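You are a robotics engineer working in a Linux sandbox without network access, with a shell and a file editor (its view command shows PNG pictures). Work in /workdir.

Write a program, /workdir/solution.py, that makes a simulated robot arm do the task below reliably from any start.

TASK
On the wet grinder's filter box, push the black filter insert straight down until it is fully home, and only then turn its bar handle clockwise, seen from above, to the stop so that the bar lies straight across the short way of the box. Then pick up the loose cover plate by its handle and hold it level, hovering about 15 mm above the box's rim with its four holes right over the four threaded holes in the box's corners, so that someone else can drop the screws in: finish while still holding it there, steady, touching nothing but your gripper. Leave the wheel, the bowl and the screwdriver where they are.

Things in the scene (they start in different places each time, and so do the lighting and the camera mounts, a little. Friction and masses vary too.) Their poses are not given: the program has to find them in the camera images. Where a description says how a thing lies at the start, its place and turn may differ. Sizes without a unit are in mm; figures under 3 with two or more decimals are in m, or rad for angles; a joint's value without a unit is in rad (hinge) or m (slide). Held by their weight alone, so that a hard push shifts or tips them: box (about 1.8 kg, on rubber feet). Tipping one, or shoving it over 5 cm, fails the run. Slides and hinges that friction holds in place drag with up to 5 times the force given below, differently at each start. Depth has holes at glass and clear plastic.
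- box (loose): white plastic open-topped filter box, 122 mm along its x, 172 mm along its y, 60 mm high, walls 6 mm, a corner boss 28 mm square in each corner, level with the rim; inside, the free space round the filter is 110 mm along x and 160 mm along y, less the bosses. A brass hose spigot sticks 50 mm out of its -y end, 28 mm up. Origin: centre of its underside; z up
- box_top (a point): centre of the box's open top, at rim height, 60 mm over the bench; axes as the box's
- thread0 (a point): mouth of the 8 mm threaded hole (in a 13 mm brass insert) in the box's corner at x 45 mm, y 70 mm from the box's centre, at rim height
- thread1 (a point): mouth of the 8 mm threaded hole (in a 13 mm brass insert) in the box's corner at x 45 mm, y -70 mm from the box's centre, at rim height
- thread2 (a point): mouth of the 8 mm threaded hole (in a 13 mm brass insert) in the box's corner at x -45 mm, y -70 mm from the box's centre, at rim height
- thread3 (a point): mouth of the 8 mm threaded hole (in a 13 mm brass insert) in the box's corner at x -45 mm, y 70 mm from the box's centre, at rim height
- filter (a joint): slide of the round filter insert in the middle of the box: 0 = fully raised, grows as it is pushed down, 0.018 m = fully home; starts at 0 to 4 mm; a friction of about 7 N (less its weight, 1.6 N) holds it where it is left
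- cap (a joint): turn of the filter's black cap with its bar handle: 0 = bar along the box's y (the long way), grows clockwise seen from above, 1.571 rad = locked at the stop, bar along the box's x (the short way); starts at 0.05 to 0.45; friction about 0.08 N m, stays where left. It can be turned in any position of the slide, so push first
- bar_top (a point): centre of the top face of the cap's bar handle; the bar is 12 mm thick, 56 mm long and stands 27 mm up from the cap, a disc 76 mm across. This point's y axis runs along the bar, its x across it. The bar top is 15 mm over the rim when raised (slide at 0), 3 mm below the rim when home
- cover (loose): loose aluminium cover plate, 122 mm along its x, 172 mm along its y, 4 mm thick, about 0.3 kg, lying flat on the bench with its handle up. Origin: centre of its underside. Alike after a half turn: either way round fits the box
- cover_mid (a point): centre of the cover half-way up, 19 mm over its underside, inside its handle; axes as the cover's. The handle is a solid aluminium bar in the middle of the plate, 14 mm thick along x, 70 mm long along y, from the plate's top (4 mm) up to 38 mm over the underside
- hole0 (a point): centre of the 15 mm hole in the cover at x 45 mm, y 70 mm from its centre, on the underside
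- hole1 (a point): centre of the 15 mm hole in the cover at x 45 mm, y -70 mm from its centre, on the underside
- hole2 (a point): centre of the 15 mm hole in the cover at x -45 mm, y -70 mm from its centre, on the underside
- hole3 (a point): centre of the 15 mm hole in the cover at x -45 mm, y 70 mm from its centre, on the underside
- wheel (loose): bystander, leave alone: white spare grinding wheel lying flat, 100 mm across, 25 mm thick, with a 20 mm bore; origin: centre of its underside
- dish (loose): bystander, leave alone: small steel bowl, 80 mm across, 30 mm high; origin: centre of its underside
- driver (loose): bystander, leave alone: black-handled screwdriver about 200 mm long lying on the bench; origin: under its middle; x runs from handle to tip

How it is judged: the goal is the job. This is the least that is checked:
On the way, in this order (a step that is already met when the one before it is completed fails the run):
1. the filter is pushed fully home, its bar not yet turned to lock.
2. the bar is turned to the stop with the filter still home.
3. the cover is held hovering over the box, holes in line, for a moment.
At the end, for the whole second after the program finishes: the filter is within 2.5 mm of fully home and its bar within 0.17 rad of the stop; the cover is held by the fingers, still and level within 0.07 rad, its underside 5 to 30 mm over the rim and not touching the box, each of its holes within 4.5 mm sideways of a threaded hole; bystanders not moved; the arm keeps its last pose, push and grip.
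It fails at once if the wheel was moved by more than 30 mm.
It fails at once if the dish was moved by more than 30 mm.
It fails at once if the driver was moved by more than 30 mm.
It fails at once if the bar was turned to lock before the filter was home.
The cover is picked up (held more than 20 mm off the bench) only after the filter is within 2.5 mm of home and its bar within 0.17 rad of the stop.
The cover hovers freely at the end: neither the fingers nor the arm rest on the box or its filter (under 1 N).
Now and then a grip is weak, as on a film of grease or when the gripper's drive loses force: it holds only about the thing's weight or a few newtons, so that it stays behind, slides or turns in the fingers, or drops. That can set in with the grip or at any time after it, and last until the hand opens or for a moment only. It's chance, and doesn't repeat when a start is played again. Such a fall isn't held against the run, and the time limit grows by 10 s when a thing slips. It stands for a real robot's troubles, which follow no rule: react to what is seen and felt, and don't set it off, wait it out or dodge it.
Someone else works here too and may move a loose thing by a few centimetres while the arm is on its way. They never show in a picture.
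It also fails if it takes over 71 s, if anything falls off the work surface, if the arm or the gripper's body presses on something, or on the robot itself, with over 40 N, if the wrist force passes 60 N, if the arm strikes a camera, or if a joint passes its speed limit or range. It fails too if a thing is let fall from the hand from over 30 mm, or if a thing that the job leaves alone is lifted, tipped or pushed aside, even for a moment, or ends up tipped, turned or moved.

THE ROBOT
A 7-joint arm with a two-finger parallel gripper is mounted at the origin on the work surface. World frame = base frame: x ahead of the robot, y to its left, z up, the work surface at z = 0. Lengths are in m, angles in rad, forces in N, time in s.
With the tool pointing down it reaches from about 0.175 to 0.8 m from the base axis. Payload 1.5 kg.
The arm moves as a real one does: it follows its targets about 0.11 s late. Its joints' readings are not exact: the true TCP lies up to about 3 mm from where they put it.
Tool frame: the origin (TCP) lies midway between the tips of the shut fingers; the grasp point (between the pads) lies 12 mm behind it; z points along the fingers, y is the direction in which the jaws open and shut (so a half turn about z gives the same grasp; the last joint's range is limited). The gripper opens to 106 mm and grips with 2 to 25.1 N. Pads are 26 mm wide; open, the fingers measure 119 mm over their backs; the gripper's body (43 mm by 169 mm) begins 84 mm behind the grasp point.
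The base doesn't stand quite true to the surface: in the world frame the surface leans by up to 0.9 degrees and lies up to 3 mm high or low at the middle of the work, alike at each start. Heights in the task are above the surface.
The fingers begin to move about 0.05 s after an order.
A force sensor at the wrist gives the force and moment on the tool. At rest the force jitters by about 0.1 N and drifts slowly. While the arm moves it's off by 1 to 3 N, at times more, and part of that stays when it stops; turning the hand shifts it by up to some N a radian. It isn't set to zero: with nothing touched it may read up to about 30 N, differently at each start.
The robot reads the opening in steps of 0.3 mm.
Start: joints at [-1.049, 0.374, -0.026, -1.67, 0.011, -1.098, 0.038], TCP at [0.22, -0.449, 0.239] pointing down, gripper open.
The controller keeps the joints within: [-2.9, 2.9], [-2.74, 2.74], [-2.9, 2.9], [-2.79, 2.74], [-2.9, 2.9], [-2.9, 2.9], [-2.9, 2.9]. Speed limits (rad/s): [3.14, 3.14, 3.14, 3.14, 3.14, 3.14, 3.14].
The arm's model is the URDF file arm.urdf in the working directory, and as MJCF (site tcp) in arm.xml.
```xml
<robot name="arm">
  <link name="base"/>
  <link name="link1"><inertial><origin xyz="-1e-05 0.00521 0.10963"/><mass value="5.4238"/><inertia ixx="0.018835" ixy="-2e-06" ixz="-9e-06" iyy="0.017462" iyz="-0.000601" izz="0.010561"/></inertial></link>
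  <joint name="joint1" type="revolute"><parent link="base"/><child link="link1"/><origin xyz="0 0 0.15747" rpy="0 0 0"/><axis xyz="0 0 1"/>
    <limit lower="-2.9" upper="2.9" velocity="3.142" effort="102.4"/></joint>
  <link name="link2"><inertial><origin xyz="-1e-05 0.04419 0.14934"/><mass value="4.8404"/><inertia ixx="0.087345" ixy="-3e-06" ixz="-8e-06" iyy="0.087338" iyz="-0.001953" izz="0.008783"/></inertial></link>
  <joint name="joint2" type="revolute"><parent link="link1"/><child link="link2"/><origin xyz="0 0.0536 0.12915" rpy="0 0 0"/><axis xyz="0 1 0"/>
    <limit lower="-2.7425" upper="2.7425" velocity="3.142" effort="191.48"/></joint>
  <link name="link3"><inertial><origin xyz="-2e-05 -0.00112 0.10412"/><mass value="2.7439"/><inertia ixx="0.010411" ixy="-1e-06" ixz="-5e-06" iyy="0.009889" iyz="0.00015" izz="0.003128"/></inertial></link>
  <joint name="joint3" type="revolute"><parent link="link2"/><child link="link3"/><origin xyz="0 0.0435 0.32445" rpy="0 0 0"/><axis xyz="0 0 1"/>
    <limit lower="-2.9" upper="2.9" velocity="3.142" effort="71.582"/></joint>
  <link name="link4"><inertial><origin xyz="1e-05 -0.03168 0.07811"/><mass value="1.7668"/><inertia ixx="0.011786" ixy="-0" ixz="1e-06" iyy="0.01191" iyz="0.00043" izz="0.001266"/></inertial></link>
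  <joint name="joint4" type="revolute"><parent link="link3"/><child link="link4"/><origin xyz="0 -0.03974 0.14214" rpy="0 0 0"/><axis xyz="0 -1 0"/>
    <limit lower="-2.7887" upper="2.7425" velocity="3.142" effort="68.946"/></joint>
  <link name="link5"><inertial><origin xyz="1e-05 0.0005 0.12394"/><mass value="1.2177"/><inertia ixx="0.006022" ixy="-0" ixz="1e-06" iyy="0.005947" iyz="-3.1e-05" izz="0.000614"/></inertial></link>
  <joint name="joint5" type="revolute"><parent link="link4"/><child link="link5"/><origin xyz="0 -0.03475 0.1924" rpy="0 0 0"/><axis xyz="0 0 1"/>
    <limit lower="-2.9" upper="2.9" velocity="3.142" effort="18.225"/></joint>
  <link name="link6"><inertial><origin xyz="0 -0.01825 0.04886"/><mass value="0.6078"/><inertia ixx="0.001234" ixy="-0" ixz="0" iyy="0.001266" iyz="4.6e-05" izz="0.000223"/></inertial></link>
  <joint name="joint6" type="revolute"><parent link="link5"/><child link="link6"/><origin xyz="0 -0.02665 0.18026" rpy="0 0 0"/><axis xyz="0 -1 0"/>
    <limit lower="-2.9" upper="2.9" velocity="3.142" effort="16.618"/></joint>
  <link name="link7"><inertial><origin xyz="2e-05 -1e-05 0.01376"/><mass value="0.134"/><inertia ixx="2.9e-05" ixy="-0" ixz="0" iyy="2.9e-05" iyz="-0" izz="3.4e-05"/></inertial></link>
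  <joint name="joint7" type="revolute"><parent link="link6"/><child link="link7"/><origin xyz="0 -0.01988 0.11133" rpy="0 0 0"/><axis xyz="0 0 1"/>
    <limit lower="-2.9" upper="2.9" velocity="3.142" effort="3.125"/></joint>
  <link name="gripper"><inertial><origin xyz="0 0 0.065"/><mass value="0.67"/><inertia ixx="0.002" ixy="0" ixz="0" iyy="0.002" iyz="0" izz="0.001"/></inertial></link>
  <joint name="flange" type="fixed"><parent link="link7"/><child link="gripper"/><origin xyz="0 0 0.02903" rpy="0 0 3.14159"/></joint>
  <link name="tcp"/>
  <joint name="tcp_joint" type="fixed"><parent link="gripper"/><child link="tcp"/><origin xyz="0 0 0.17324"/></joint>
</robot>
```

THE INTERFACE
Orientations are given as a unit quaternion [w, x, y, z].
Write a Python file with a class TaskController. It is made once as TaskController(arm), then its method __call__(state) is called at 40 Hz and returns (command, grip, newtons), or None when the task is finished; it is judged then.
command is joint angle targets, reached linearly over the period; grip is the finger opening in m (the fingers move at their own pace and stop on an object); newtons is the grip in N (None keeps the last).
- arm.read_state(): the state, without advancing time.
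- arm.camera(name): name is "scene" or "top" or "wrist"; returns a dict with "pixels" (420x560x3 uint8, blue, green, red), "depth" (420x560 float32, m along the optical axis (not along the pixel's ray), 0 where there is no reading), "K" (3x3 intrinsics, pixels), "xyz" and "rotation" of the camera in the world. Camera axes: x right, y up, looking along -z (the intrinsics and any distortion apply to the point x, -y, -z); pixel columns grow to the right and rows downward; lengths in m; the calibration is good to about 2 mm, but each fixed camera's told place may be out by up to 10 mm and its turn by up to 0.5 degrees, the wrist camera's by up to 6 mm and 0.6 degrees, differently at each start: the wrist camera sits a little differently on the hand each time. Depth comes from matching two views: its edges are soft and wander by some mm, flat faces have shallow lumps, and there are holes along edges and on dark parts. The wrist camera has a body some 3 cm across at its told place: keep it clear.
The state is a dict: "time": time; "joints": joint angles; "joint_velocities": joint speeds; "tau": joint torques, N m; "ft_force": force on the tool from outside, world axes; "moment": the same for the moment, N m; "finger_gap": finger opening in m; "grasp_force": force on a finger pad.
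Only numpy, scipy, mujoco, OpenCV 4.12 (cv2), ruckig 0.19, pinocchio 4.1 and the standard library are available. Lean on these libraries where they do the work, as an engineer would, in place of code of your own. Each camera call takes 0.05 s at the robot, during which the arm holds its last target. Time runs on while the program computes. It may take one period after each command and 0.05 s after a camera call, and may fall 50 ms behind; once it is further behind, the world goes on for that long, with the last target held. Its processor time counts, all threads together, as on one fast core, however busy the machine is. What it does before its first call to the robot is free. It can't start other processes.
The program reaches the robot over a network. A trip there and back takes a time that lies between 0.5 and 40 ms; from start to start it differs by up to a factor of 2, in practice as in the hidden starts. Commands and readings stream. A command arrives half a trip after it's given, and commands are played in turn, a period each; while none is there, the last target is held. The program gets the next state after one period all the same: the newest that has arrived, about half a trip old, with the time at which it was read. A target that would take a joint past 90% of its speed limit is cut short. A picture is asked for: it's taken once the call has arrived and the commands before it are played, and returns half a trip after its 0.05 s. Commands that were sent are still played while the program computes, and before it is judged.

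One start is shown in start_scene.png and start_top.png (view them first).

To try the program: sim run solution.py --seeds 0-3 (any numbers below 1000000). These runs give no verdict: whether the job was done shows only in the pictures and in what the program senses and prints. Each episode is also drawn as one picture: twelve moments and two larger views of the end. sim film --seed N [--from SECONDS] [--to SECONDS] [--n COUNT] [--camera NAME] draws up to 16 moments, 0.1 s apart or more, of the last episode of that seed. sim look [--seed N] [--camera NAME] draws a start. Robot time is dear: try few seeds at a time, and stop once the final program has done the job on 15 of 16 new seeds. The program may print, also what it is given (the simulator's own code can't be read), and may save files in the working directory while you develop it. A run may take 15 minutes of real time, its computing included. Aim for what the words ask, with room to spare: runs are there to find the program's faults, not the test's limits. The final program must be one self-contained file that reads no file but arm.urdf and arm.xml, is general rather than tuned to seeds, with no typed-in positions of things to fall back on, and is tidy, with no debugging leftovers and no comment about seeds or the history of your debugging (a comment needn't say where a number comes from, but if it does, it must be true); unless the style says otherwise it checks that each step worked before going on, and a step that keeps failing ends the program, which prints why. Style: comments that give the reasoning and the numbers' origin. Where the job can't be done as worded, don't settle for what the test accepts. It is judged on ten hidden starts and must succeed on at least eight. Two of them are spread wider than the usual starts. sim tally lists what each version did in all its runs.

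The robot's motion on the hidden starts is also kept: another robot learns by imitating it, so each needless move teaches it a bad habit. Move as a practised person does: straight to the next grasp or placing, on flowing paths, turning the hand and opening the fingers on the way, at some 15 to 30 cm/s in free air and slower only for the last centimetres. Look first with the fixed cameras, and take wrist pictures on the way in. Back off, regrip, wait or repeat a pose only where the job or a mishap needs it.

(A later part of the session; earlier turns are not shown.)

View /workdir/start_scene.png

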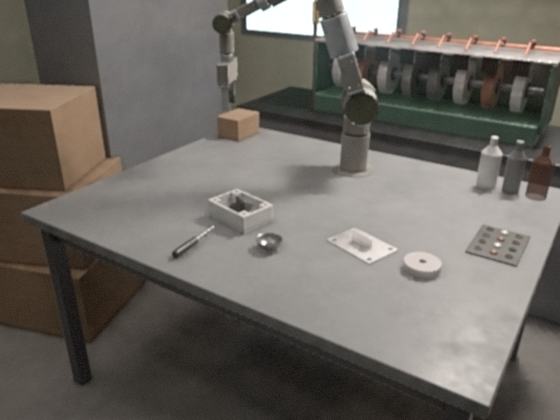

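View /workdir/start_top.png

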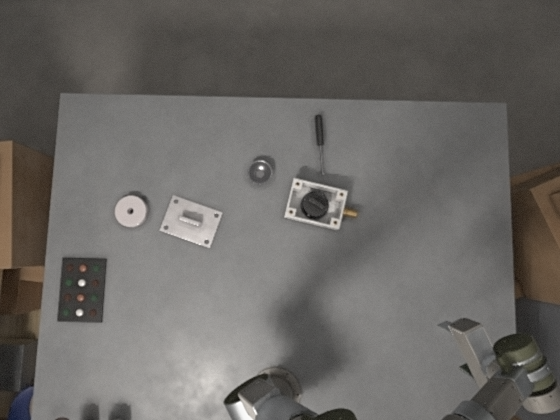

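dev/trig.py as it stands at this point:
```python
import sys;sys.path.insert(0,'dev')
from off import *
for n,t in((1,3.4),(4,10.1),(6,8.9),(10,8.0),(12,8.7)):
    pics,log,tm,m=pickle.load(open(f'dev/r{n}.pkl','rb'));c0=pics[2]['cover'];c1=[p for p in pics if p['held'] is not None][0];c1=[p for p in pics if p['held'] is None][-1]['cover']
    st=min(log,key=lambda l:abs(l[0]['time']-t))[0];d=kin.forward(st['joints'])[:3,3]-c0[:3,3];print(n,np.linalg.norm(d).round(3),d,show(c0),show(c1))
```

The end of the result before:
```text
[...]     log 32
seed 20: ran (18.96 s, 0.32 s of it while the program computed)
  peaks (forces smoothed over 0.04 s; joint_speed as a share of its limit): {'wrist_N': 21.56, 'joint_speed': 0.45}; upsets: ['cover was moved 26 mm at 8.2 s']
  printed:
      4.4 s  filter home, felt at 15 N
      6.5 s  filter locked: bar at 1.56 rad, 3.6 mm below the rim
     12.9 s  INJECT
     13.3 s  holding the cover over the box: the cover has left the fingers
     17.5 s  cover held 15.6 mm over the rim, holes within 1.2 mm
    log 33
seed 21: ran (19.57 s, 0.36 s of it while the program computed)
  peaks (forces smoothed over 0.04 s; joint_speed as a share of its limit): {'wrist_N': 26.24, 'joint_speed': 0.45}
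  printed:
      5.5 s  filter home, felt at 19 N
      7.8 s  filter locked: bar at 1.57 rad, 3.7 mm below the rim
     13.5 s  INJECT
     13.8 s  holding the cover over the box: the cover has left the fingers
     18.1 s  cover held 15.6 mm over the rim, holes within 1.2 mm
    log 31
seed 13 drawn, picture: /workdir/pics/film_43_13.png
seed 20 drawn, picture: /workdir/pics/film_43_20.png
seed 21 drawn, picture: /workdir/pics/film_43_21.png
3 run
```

```bash
cd /workdir; python3 -c "
import pickle,cv2,numpy as np
rows=[]
for n in (31,32,33):
    pics=[p for p in pickle.load(open(f'dev/r{n}.pkl','rb'))[0] if p['name']=='wrist']
    rows.append(np.hstack([pics[i]['pixels'] for i in (6,7,8,-1)]))
cv2.imwrite('dev/a.png',np.vstack(rows))"; cat solution.py | sed -n '/^class TaskController/,$p'; awk 'length>105{print FILENAME": "FNR": "length}' solution.py
```

View /workdir/dev/a.png

```text
class TaskController:
    """Each step is a generator that yields once per control period."""

    def __init__(self, arm):
        self.arm, self.kinematics = arm, Kinematics()
        self.state = self.joints = self.path = self.opening = self.start = None
        self.told_mount = self.mount = None         # wrist camera on the hand: as told, as found
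        self.box = self.cover = None
        self.bar_turn, self.bar_top = CAP_START, BAR_TOP_RAISED
        self.held = None                            # the cover's pose in the hand
        self.rest = None                            # where the held cover can be put down
        self.job = self.run()

    def __call__(self, state):
        self.state = state
        try:
            next(self.job)
        except StopIteration:
            return None
        except GaveUp as reason:
            self.say(f"giving up: {reason}")
            return None
        self.joints = self.kinematics.inverse(hand_pose(self.path.advance()), self.joints)
        return self.joints, self.opening, GRIP

    def run(self):
        self.joints, self.opening = np.array(self.state["joints"]), self.state["finger_gap"]
        self.start = hand_coords(self.hand(), 0.0)
        self.path = Path(self.start)
        self.take_stock()
        yield from self.persist("locking the filter", self.lock_filter)
        yield from self.persist("holding the cover over the box", self.present_cover)

    def persist(self, name, step):
        for _ in range(TRIES):
            try:
                return (yield from step())
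            except StepFailed as reason:
                self.say(f"{name}: {reason}")
                yield from self.brake()
        raise GaveUp(f"{name} failed {TRIES} times")

    def say(self, text):
        print(f"{self.state['time']:5.1f} s  {text}")

    # ---- senses

    def hand(self):
        return self.kinematics.forward(self.state["joints"])

    def force(self):
        return np.array(self.state["ft_force"])

    def height_in_box(self):
        return apply(inv(self.box), self.hand()[:3, 3])[2]

    def firm_on(self, thickness):
        """Whether the pads lie flat on something this thick and squeeze it properly."""
        return (abs(self.state["finger_gap"] - thickness) < 0.002
                and self.state["grasp_force"] > 0.6 * GRIP)

    def top_view(self):
        shot = self.arm.camera("top")
        return View(shot, told_pose(shot), 1)

    def wrist_view(self):
        """A wrist picture, and the hand's pose at the moment it was taken."""
        shot = self.arm.camera("wrist")
        hand = told_pose(shot) @ inv(self.told_mount)
        view = View(shot, hand @ self.mount, 3)
        view.ignore_hand(hand, self.arm.read_state()["finger_gap"])
        return view, hand

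    def take_stock(self):
        """Before moving, calibrate the wrist camera and find the box and the cover."""
        for _ in range(TRIES):
            if self.mount is None:
                shot = self.arm.camera("wrist")
                self.told_mount = inv(self.hand()) @ told_pose(shot)
                self.mount = calibrate_mount(shot, self.hand(), self.state["finger_gap"])
            view = self.top_view()
            self.box, self.cover = survey(view, BOX), survey(view, COVER)
            missing = [name for name, pose in (("fingers", self.mount), ("box", self.box),
                                               ("cover", self.cover)) if pose is None]
            if not missing:
                return
        raise GaveUp(f"the cameras do not show the {' or the '.join(missing)}")

    def resurvey(self, part, last_known):
        """Get out of the top camera's way and let it look for a part that is lost."""
        yield from self.rise(0.15)
        yield from self.until(self.path.to(self.start, FAST))
        pose = survey(self.top_view(), part)
        return last_known if pose is None else pose

    # ---- moves

    def wait(self, seconds):
        for _ in range(round(seconds / PERIOD)):
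            yield

    def until(self, stroke, time_left=0.0, checks=()):
        """Play on until a stroke has this much time left; what follows overlaps the rest of it."""
        while stroke.time_left > time_left:
            for check in checks:
                check()
            yield

    def brake(self):
        """Come to rest along the path in 0.2 s."""
        for pace in np.linspace(1, 0, 9)[1:] if self.path.strokes else []:
            self.path.pace = pace
            yield
        self.path.cut()

    def bump_guard(self):
        """A check that stops the hand where it is, and fails the step, if it runs into something."""
        unloaded = self.force()

        def check():
            if np.linalg.norm(self.force() - unloaded) > BUMP:
                self.path = Path(self.coords(self.hand()))
                raise StepFailed("the hand ran into something")
        return check

    def coords(self, pose):
        return hand_coords(pose, self.path.goal[3])

    def grasp_coords(self, pose):
        """Hand coordinates for a grasp, whichever way round needs less turning."""
        coords = self.coords(pose)
        coords[3] = nearest(reachable_yaws(planar(*coords[:4]), 2.8), self.path.goal[3])
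        return coords

    def rise(self, height=CLEAR):
        """Lift the fingertips to at least this height over the bench."""
        climb = self.box[2, 3] + height - self.path.goal[2]
        if climb > 0:
            yield from self.until(self.path.by((0, 0, climb), FAST), BLEND)

    def approach(self, rough, yaw, look):
        """Fly to the pose `rough`, just over a grasp, corrected by a wrist picture on the way in.

        `look` takes the picture and returns that pose as measured, or None.
        A picture checks the arm for 0.1 s, so there is only one, as the flight
        curves into the descent: late enough to catch a thing that someone has
        just moved. Returns whether the thing was seen.
        """
        over = hand_coords(rough, yaw)
        over[2:4] = max(over[2] + 0.035, self.box[2, 3] + CLEAR), yaw
        flight = self.path.to(over, FAST)
        yield from self.until(flight, BLEND)
        descent = self.path.by((0, 0, rough[2, 3] - over[2]), NEAR)
        yield from self.until(flight, 0.1)
        measured = look()
        if measured is None:
            yield from self.brake()
            return False
        yield from self.until(self.path.to(self.grasp_coords(measured), 0.15), BLEND)
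        yield from self.until(descent, BLEND)
        return True

    def grip(self, thickness):
        """Close the fingers; returns whether they come to rest firmly on something this thick."""
        self.opening, gaps = 0.0, []
        # They start 0.05 s and a network trip late, so 0.25 s without moving means they have stopped.
        while len(gaps) < 10 or gaps[-10] - gaps[-1] > 0.001:
            yield
            gaps.append(self.state["finger_gap"])
            if self.firm_on(thickness):
                return True
        return False

    def let_go(self, opening):
        self.opening = opening
        free = min(self.state["finger_gap"] + 0.006, opening - 0.002)
        for _ in range(round(0.5 / PERIOD)):
            yield
            if self.state["finger_gap"] > free:
                return

    # ---- the filter

    def over_bar(self):
        return hand_on(self.box, BAR_TOP_RAISED + 0.01, -self.bar_turn)

    def look_at_box(self):
        view = self.wrist_view()[0]
        box = locate_box(view, self.box)
        if box is None:
            return None
        self.box = box
        self.see_bar(view)
        return self.over_bar()

    def see_bar(self, view):
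        """Depth can fail on the black bar; then what was last known or felt stands."""
        self.bar_turn, self.bar_top = measure_bar(view, self.box) or (self.bar_turn, self.bar_top)

    def lock_filter(self):
        def turning(yaw):
            """All the wrist has to turn in the job with this grasp, besides locking the bar."""
            return abs(yaw - self.path.goal[3]) + self.plan_cover_yaw(yaw - angle)[0]

        if self.opening == 0:
            yield from self.release_bar()
        self.opening, angle = BAR_OPENING, LOCK - self.bar_turn
        yield from self.rise()
        yaws = [yaw for yaw in reachable_yaws(self.over_bar())
                if wrist_angle(self.box[:3, 3], yaw - angle) < WRIST_RANGE]
        if not (yield from self.approach(self.over_bar(), min(yaws, key=turning), self.look_at_box)):
            self.box = yield from self.resurvey(BOX, self.box)
            raise StepFailed("the wrist camera did not find the box")
        stop = self.path.goal[3] - (LOCK - self.bar_turn)
        yield from self.until(self.down_to(self.bar_top - BAR_HEIGHT, NEAR), 0.1, [self.bump_guard()])
        for _ in range(3):
            unloaded = self.force()
            if (yield from self.grip(BAR_THICKNESS)):
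                yield from self.push_home(unloaded)
                if (yield from self.turn_to_stop(stop, unloaded)):
                    yield from self.release_bar()
                    return (yield from self.confirm_lock())
            self.say("the fingers do not hold the bar: regripping")
            yield from self.brake()
            yield from self.release_bar()
            # Closing does not square a bar that lies askew, so square the hand to the bar.
            self.see_bar(self.wrist_view()[0])
            yield from self.until(self.swivel(stop + LOCK - self.bar_turn, 1.4))
        raise StepFailed("the bar cannot be gripped")

    def down_to(self, height, speed):
        """Move along the filter's axis to this height in the box."""
        now = apply(inv(self.box), self.path.goal[:3])[2]
        return self.path.by(self.box[:3, 2] * (height - now), speed)

    def swivel(self, yaw, speed):
        """Turn the hand about its own axis, at this many rad/s."""
        goal = self.path.goal.copy()
        goal[3] = yaw
        return self.path.to(goal, speed * Stroke.LEVER)

    def push_home(self, unloaded):
        """Push the filter down until its stop is felt.

        The fingertips stand on the cap beside the bar, so the push does not depend on the grip.
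        """
        # If the pads caught the bar with the tips just off the cap, the stop comes that much sooner.
        home = CAP_HOME + np.clip(self.height_in_box() - (self.bar_top - BAR_HEIGHT), 0, 0.002)
        stroke, creep, felt = self.down_to(home, 0.035), None, []
        while True:
            yield
            push, left = (self.force() - unloaded) @ self.box[:3, 2], self.height_in_box() - home
            if 0.003 < left < 0.010:
                felt.append(push)
            # The slide drags with 5 to 34 N, so its end shows as a rise above the drag felt.
            drag = np.median(felt or [0])
            if push > 43 or (left < 0.003 and push > drag + 6):
                break
            if creep is None and stroke.time_left < 0.1:
                # The arm gives about 1 mm per 4.5 N and lags 0.2 s, so 12 mm/s overshoots by some
                # 10 N. A stiff slide leaves less room under the wrist's 60 N, and gets half that.
                creep = self.down_to(home - 0.02, 0.012 if push < 20 else 0.006)
            if left < -0.007 or not self.path.strokes:
                raise StepFailed("the fingers met no stop")
        self.path.cut()
        if left > 0.003:
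            raise StepFailed(f"the filter sticks {left * 1000:.0f} mm short of home")
        self.bar_top = BAR_TOP_HOME
        self.say(f"filter home, felt at {push:.0f} N")

    def turn_to_stop(self, stop, unloaded):
        """Press and turn clockwise until the stop is felt near this yaw; False if the grip gives."""
        up = self.box[:3, 2]
        stroke, creep, drag = self.swivel(stop, 1.4), None, np.inf
        while self.state["finger_gap"] < BAR_THICKNESS + 0.002:
            yield
            # 0.4 mm/s per N settles the force in about half a second, slow enough for the arm's lag.
            self.path.goal[:3] += up * 0.0004 * PERIOD * ((self.force() - unloaded) @ up - PRESS)
            torque, left = self.state["moment"] @ up, self.coords(self.hand())[3] - stop
            # The reading drifts as the hand turns, so the stop is a rise over the latest drag.
            if left < 0.1:
                drag = min(drag, torque)
            if creep is None and stroke.time_left < 0.1:
                creep = self.swivel(stop - 0.08, 0.15)
            if (left < 0.03 and torque > drag + 0.12) or not self.path.strokes:
                self.path.cut()
                self.bar_turn = LOCK - max(left, 0)
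                return True
        return False

    def release_bar(self):
        """Take the load off and open: fingertips that open under load shove the hand aside."""
        eased = self.coords(self.hand() @ planar(z=-0.001))
        yield from self.until(self.path.to(eased, NEAR), 0.1)
        yield from self.let_go(BAR_OPENING)

    def confirm_lock(self):
        """Check the released bar against the box as it lies now, in case the box turned instead."""
        view = self.wrist_view()[0]
        box = measure_box(view, self.box)
        if box is not None:
            # So close a view shows too little of the rim to improve on its height and lean.
            shift = inv(self.box) @ box
            self.box = self.box @ planar(*shift[:2, 3], yaw=yaw_of(shift))
            self.see_bar(view)
        else:
            yield from self.rise()
            yield from self.wait(BLEND)
            if self.look_at_box() is None:
                raise StepFailed("the box is not seen after the turn")
        found = f"bar at {self.bar_turn:.2f} rad, {(RIM - self.bar_top) * 1000:.1f} mm below the rim"
        if self.bar_turn < LOCK - 0.08 or self.bar_top > BAR_TOP_HOME + 0.002:
            raise StepFailed(found)
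        self.say(f"filter locked: {found}")

    # ---- the cover

    def present_cover(self):
        if self.held is None:
            at_handle = False
        elif self.holds_something():
            at_handle = yield from self.set_down()
        else:
            at_handle = yield from self.follow_fall()
        if not at_handle:
            yield from self.reach_handle()
        yield from self.grasp_handle()
        yield from self.lift_cover()
        yield from self.carry_cover()
        yield from self.line_up()

    def over_handle(self):
        return hand_on(self.cover, HANDLE_TOP + 0.01)

    def look_at_cover(self, reach=NUDGE):
        cover = locate_cover(self.wrist_view()[0], self.cover, reach)
        if cover is None:
            return None
        self.cover = cover
        return self.over_handle()

    def plan_cover_yaw(self, start):
        """The least turning from this yaw to the cover and on to the box, and the grasp's yaw."""
        finals = reachable_yaws(hand_on(self.box, 0))
        return min((abs(yaw - start) + np.abs(finals - yaw).min(), yaw)
                   for yaw in reachable_yaws(self.over_handle()))

    def reach_handle(self):
        if self.opening == 0:
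            yield from self.let_go(HANDLE_OPENING)
        yield from self.rise()
        self.opening, yaw = HANDLE_OPENING, self.plan_cover_yaw(self.path.goal[3])[1]
        if not (yield from self.approach(self.over_handle(), yaw, self.look_at_cover)):
            self.cover = yield from self.resurvey(COVER, self.cover)
            raise StepFailed("the wrist camera did not find the cover")

    def grasp_handle(self):
        grasp = self.grasp_coords(hand_on(self.cover, GRASP_HEIGHT))
        yield from self.until(self.path.to(grasp, NEAR), 0.15, [self.bump_guard()])
        if not (yield from self.grip(HANDLE_THICKNESS)):
            self.say("the fingers do not hold the handle: regripping")
            yield from self.let_go(HANDLE_OPENING)
            if not (yield from self.grip(HANDLE_THICKNESS)):
                raise StepFailed("the handle cannot be gripped")
        # Closing centres and squares the cover, so only now is its place in the hand known.
        view, hand = self.wrist_view()
        cover = measure_cover(view, self.cover)
        if cover is None:
            raise StepFailed("the cover is not between the fingers")
        self.held, self.cover, self.rest = inv(hand) @ cover, cover, cover

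    def holds_something(self):
        return self.state["finger_gap"] > HANDLE_THICKNESS - 0.003

    def drop_guard(self):
        if not self.holds_something():
            # Stop dead: over the box, the shut fingers would come down on the fallen handle.
            self.path.cut()
            raise StepFailed("the cover has left the fingers")
        self.cover = self.hand() @ self.held

    def holding_at(self, cover):
        return self.coords(cover @ inv(self.held))

    def over_box(self, height):
        return self.box @ planar(z=RIM + height)

    def look_at_held(self):
        """Measure the cover in the hand, and fail if it is not holding still there."""
        self.drop_guard()
        view, hand = self.wrist_view()
        cover = measure_cover(view, hand @ self.held)
        if cover is None:
            raise StepFailed("the cover is not where it was in the hand")
        moved = np.linalg.norm(hole_misses(cover, hand @ self.held), axis=1).max()
        self.held, self.cover = inv(hand) @ cover, cover
        if moved > SLIP:
            raise StepFailed(f"the cover has slipped by {moved * 1000:.1f} mm")
        if not self.firm_on(HANDLE_THICKNESS):
            raise StepFailed("the grip has gone weak")
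        return view

    def on_box(self):
        """Whether the cover is on the rim or just over it, so that it need not be carried."""
        place = self.over_box(HOVER / 2)
        return np.abs(hole_misses(facing(self.cover, place), place)).max() < HOVER

    def lift_cover(self):
        if not self.on_box():
            lowest = apply(self.cover, outline(0)[:, :3])[:, 2].min()
            lift = self.path.by((0, 0, self.box[2, 3] + RIM + CARRY - lowest), 0.25)
            # With this much of the lift left, the cover is already higher than the rim.
            yield from self.until(lift, BLEND, [self.drop_guard])

    def carry_cover(self):
        yaw = nearest(reachable_yaws(hand_on(self.box, 0), 2.7), self.path.goal[3])
        if np.cos(self.holding_at(self.box)[3] - yaw) < 0:
            self.box = self.box @ planar(yaw=np.pi)
        checks = [self.drop_guard, self.bump_guard()]
        if not self.on_box():
            flight = self.path.to(hand_coords(self.over_box(CARRY) @ inv(self.held), yaw), 0.25)
            # See that the grip has taken the weight while the cover can still be put back.
            yield from self.until(flight, flight.time_left - 0.15, checks)
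            self.look_at_held()
            yield from self.until(flight, 0.5, checks)
        self.rest = self.over_box(0)
        hover = hand_coords(self.over_box(HOVER) @ inv(self.held), yaw)
        yield from self.until(self.path.to(hover, GENTLE), 0.0, checks)

    def line_up(self):
        """Check the holes against the inserts under them, and correct if they are off."""
        just_seen = False
        for _ in range(TRIES):
            yield from self.wait(0.2)       # the arm's lag
            view = self.look_at_held()
            box = locate_covered_box(view, self.box, self.cover)
            if box is not None:
                self.box = box
            elif just_seen:
                self.say("the inserts are too dark to see: going by the look from the side")
            else:
                just_seen = yield from self.refind_box()
                yield from self.carry_cover()
                continue
            misses = hole_misses(self.cover, self.over_box(HOVER))
            sideways = np.linalg.norm(misses[:, :2], axis=1).max()
            # A third of the 4.5 mm allowed leaves the rest for the measurement's own error.
            if sideways < 0.0015 and np.abs(misses[:, 2]).max() < 0.003:
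                self.say(f"cover held {(HOVER + misses[:, 2].mean()) * 1000:.1f} mm over the rim, "
                         f"holes within {sideways * 1000:.1f} mm")
                return
            yield from self.until(self.path.to(self.holding_at(self.over_box(HOVER)), GENTLE), 0.0,
                                  [self.drop_guard, self.bump_guard()])
        raise GaveUp("the cover's holes do not come into line with the threaded holes")

    def refind_box(self):
        """The cover hides the box, so hold it up and aside, on the side away from the camera."""
        self.say("no inserts show through the holes: looking for the box")
        aside = self.box[:3, 2] * 0.07 - self.hand()[:3, 1] * 0.12
        yield from self.until(self.path.by(aside, 0.25), 0.0, [self.drop_guard])
        box = locate_box(self.look_at_held(), self.box)
        if box is not None:
            self.box = box
        return box is not None

    def set_down(self):
        """Put down a cover that is badly held and open; True if it then lies between the fingers."""
        goal = hand_coords(self.rest @ inv(self.held), self.path.goal[3])
        above = np.r_[goal[:2], max(self.path.goal[2], goal[2]), goal[3:]]
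        yield from self.until(self.path.to(above, 0.25), 0.15, [self.drop_guard])
        # It may hang lower than it was last seen, so the last 2 cm are slow and end on contact.
        unloaded = self.force()
        yield from self.until(self.path.by((0, 0, min(goal[2] + 0.02 - above[2], 0)), 0.15), 0.15,
                              [self.drop_guard])
        lowering = self.path.to(goal, GENTLE)
        while lowering.time_left > 0 and self.force()[2] - unloaded[2] < 8:
            self.drop_guard()
            yield
        if lowering.time_left > 0:
            self.path = Path(self.coords(self.hand()))
        yield from self.let_go(HANDLE_OPENING)
        self.held, self.cover = None, facing(self.rest, self.cover)
        cover = measure_cover(self.wrist_view()[0], self.cover)
        if cover is None:
            yield from self.rise(0.15)
            return False
        self.cover = cover
        return True

    def follow_fall(self):
        """Look down where the cover fell; True once the hand is over its handle again."""
        self.held, self.opening = None, HANDLE_OPENING
        lookout = self.path.goal.copy()
        lookout[:3] = *self.cover[:2, 3], lookout[2] + 0.04
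        for _ in range(2):
            yield from self.until(self.path.to(lookout, 0.2))
            # Sliding off the box can take it a long way.
            measured = self.look_at_cover(0.2)
            if measured is not None:
                # It may be leaning, so stop 4 cm out along its own axis, and cross over before dropping.
                goal = self.grasp_coords(measured @ planar(z=-0.03))
                yield from self.until(self.path.to(np.r_[goal[:2], max(goal[2], lookout[2]), goal[3:]], 0.25), BLEND)
                yield from self.until(self.path.to(goal, 0.15), 0.1)
                return self.look_at_cover() is not None
            lookout[2] += 0.1
        self.cover = yield from self.resurvey(COVER, self.cover)
        return False
solution.py: 1144: 117
```

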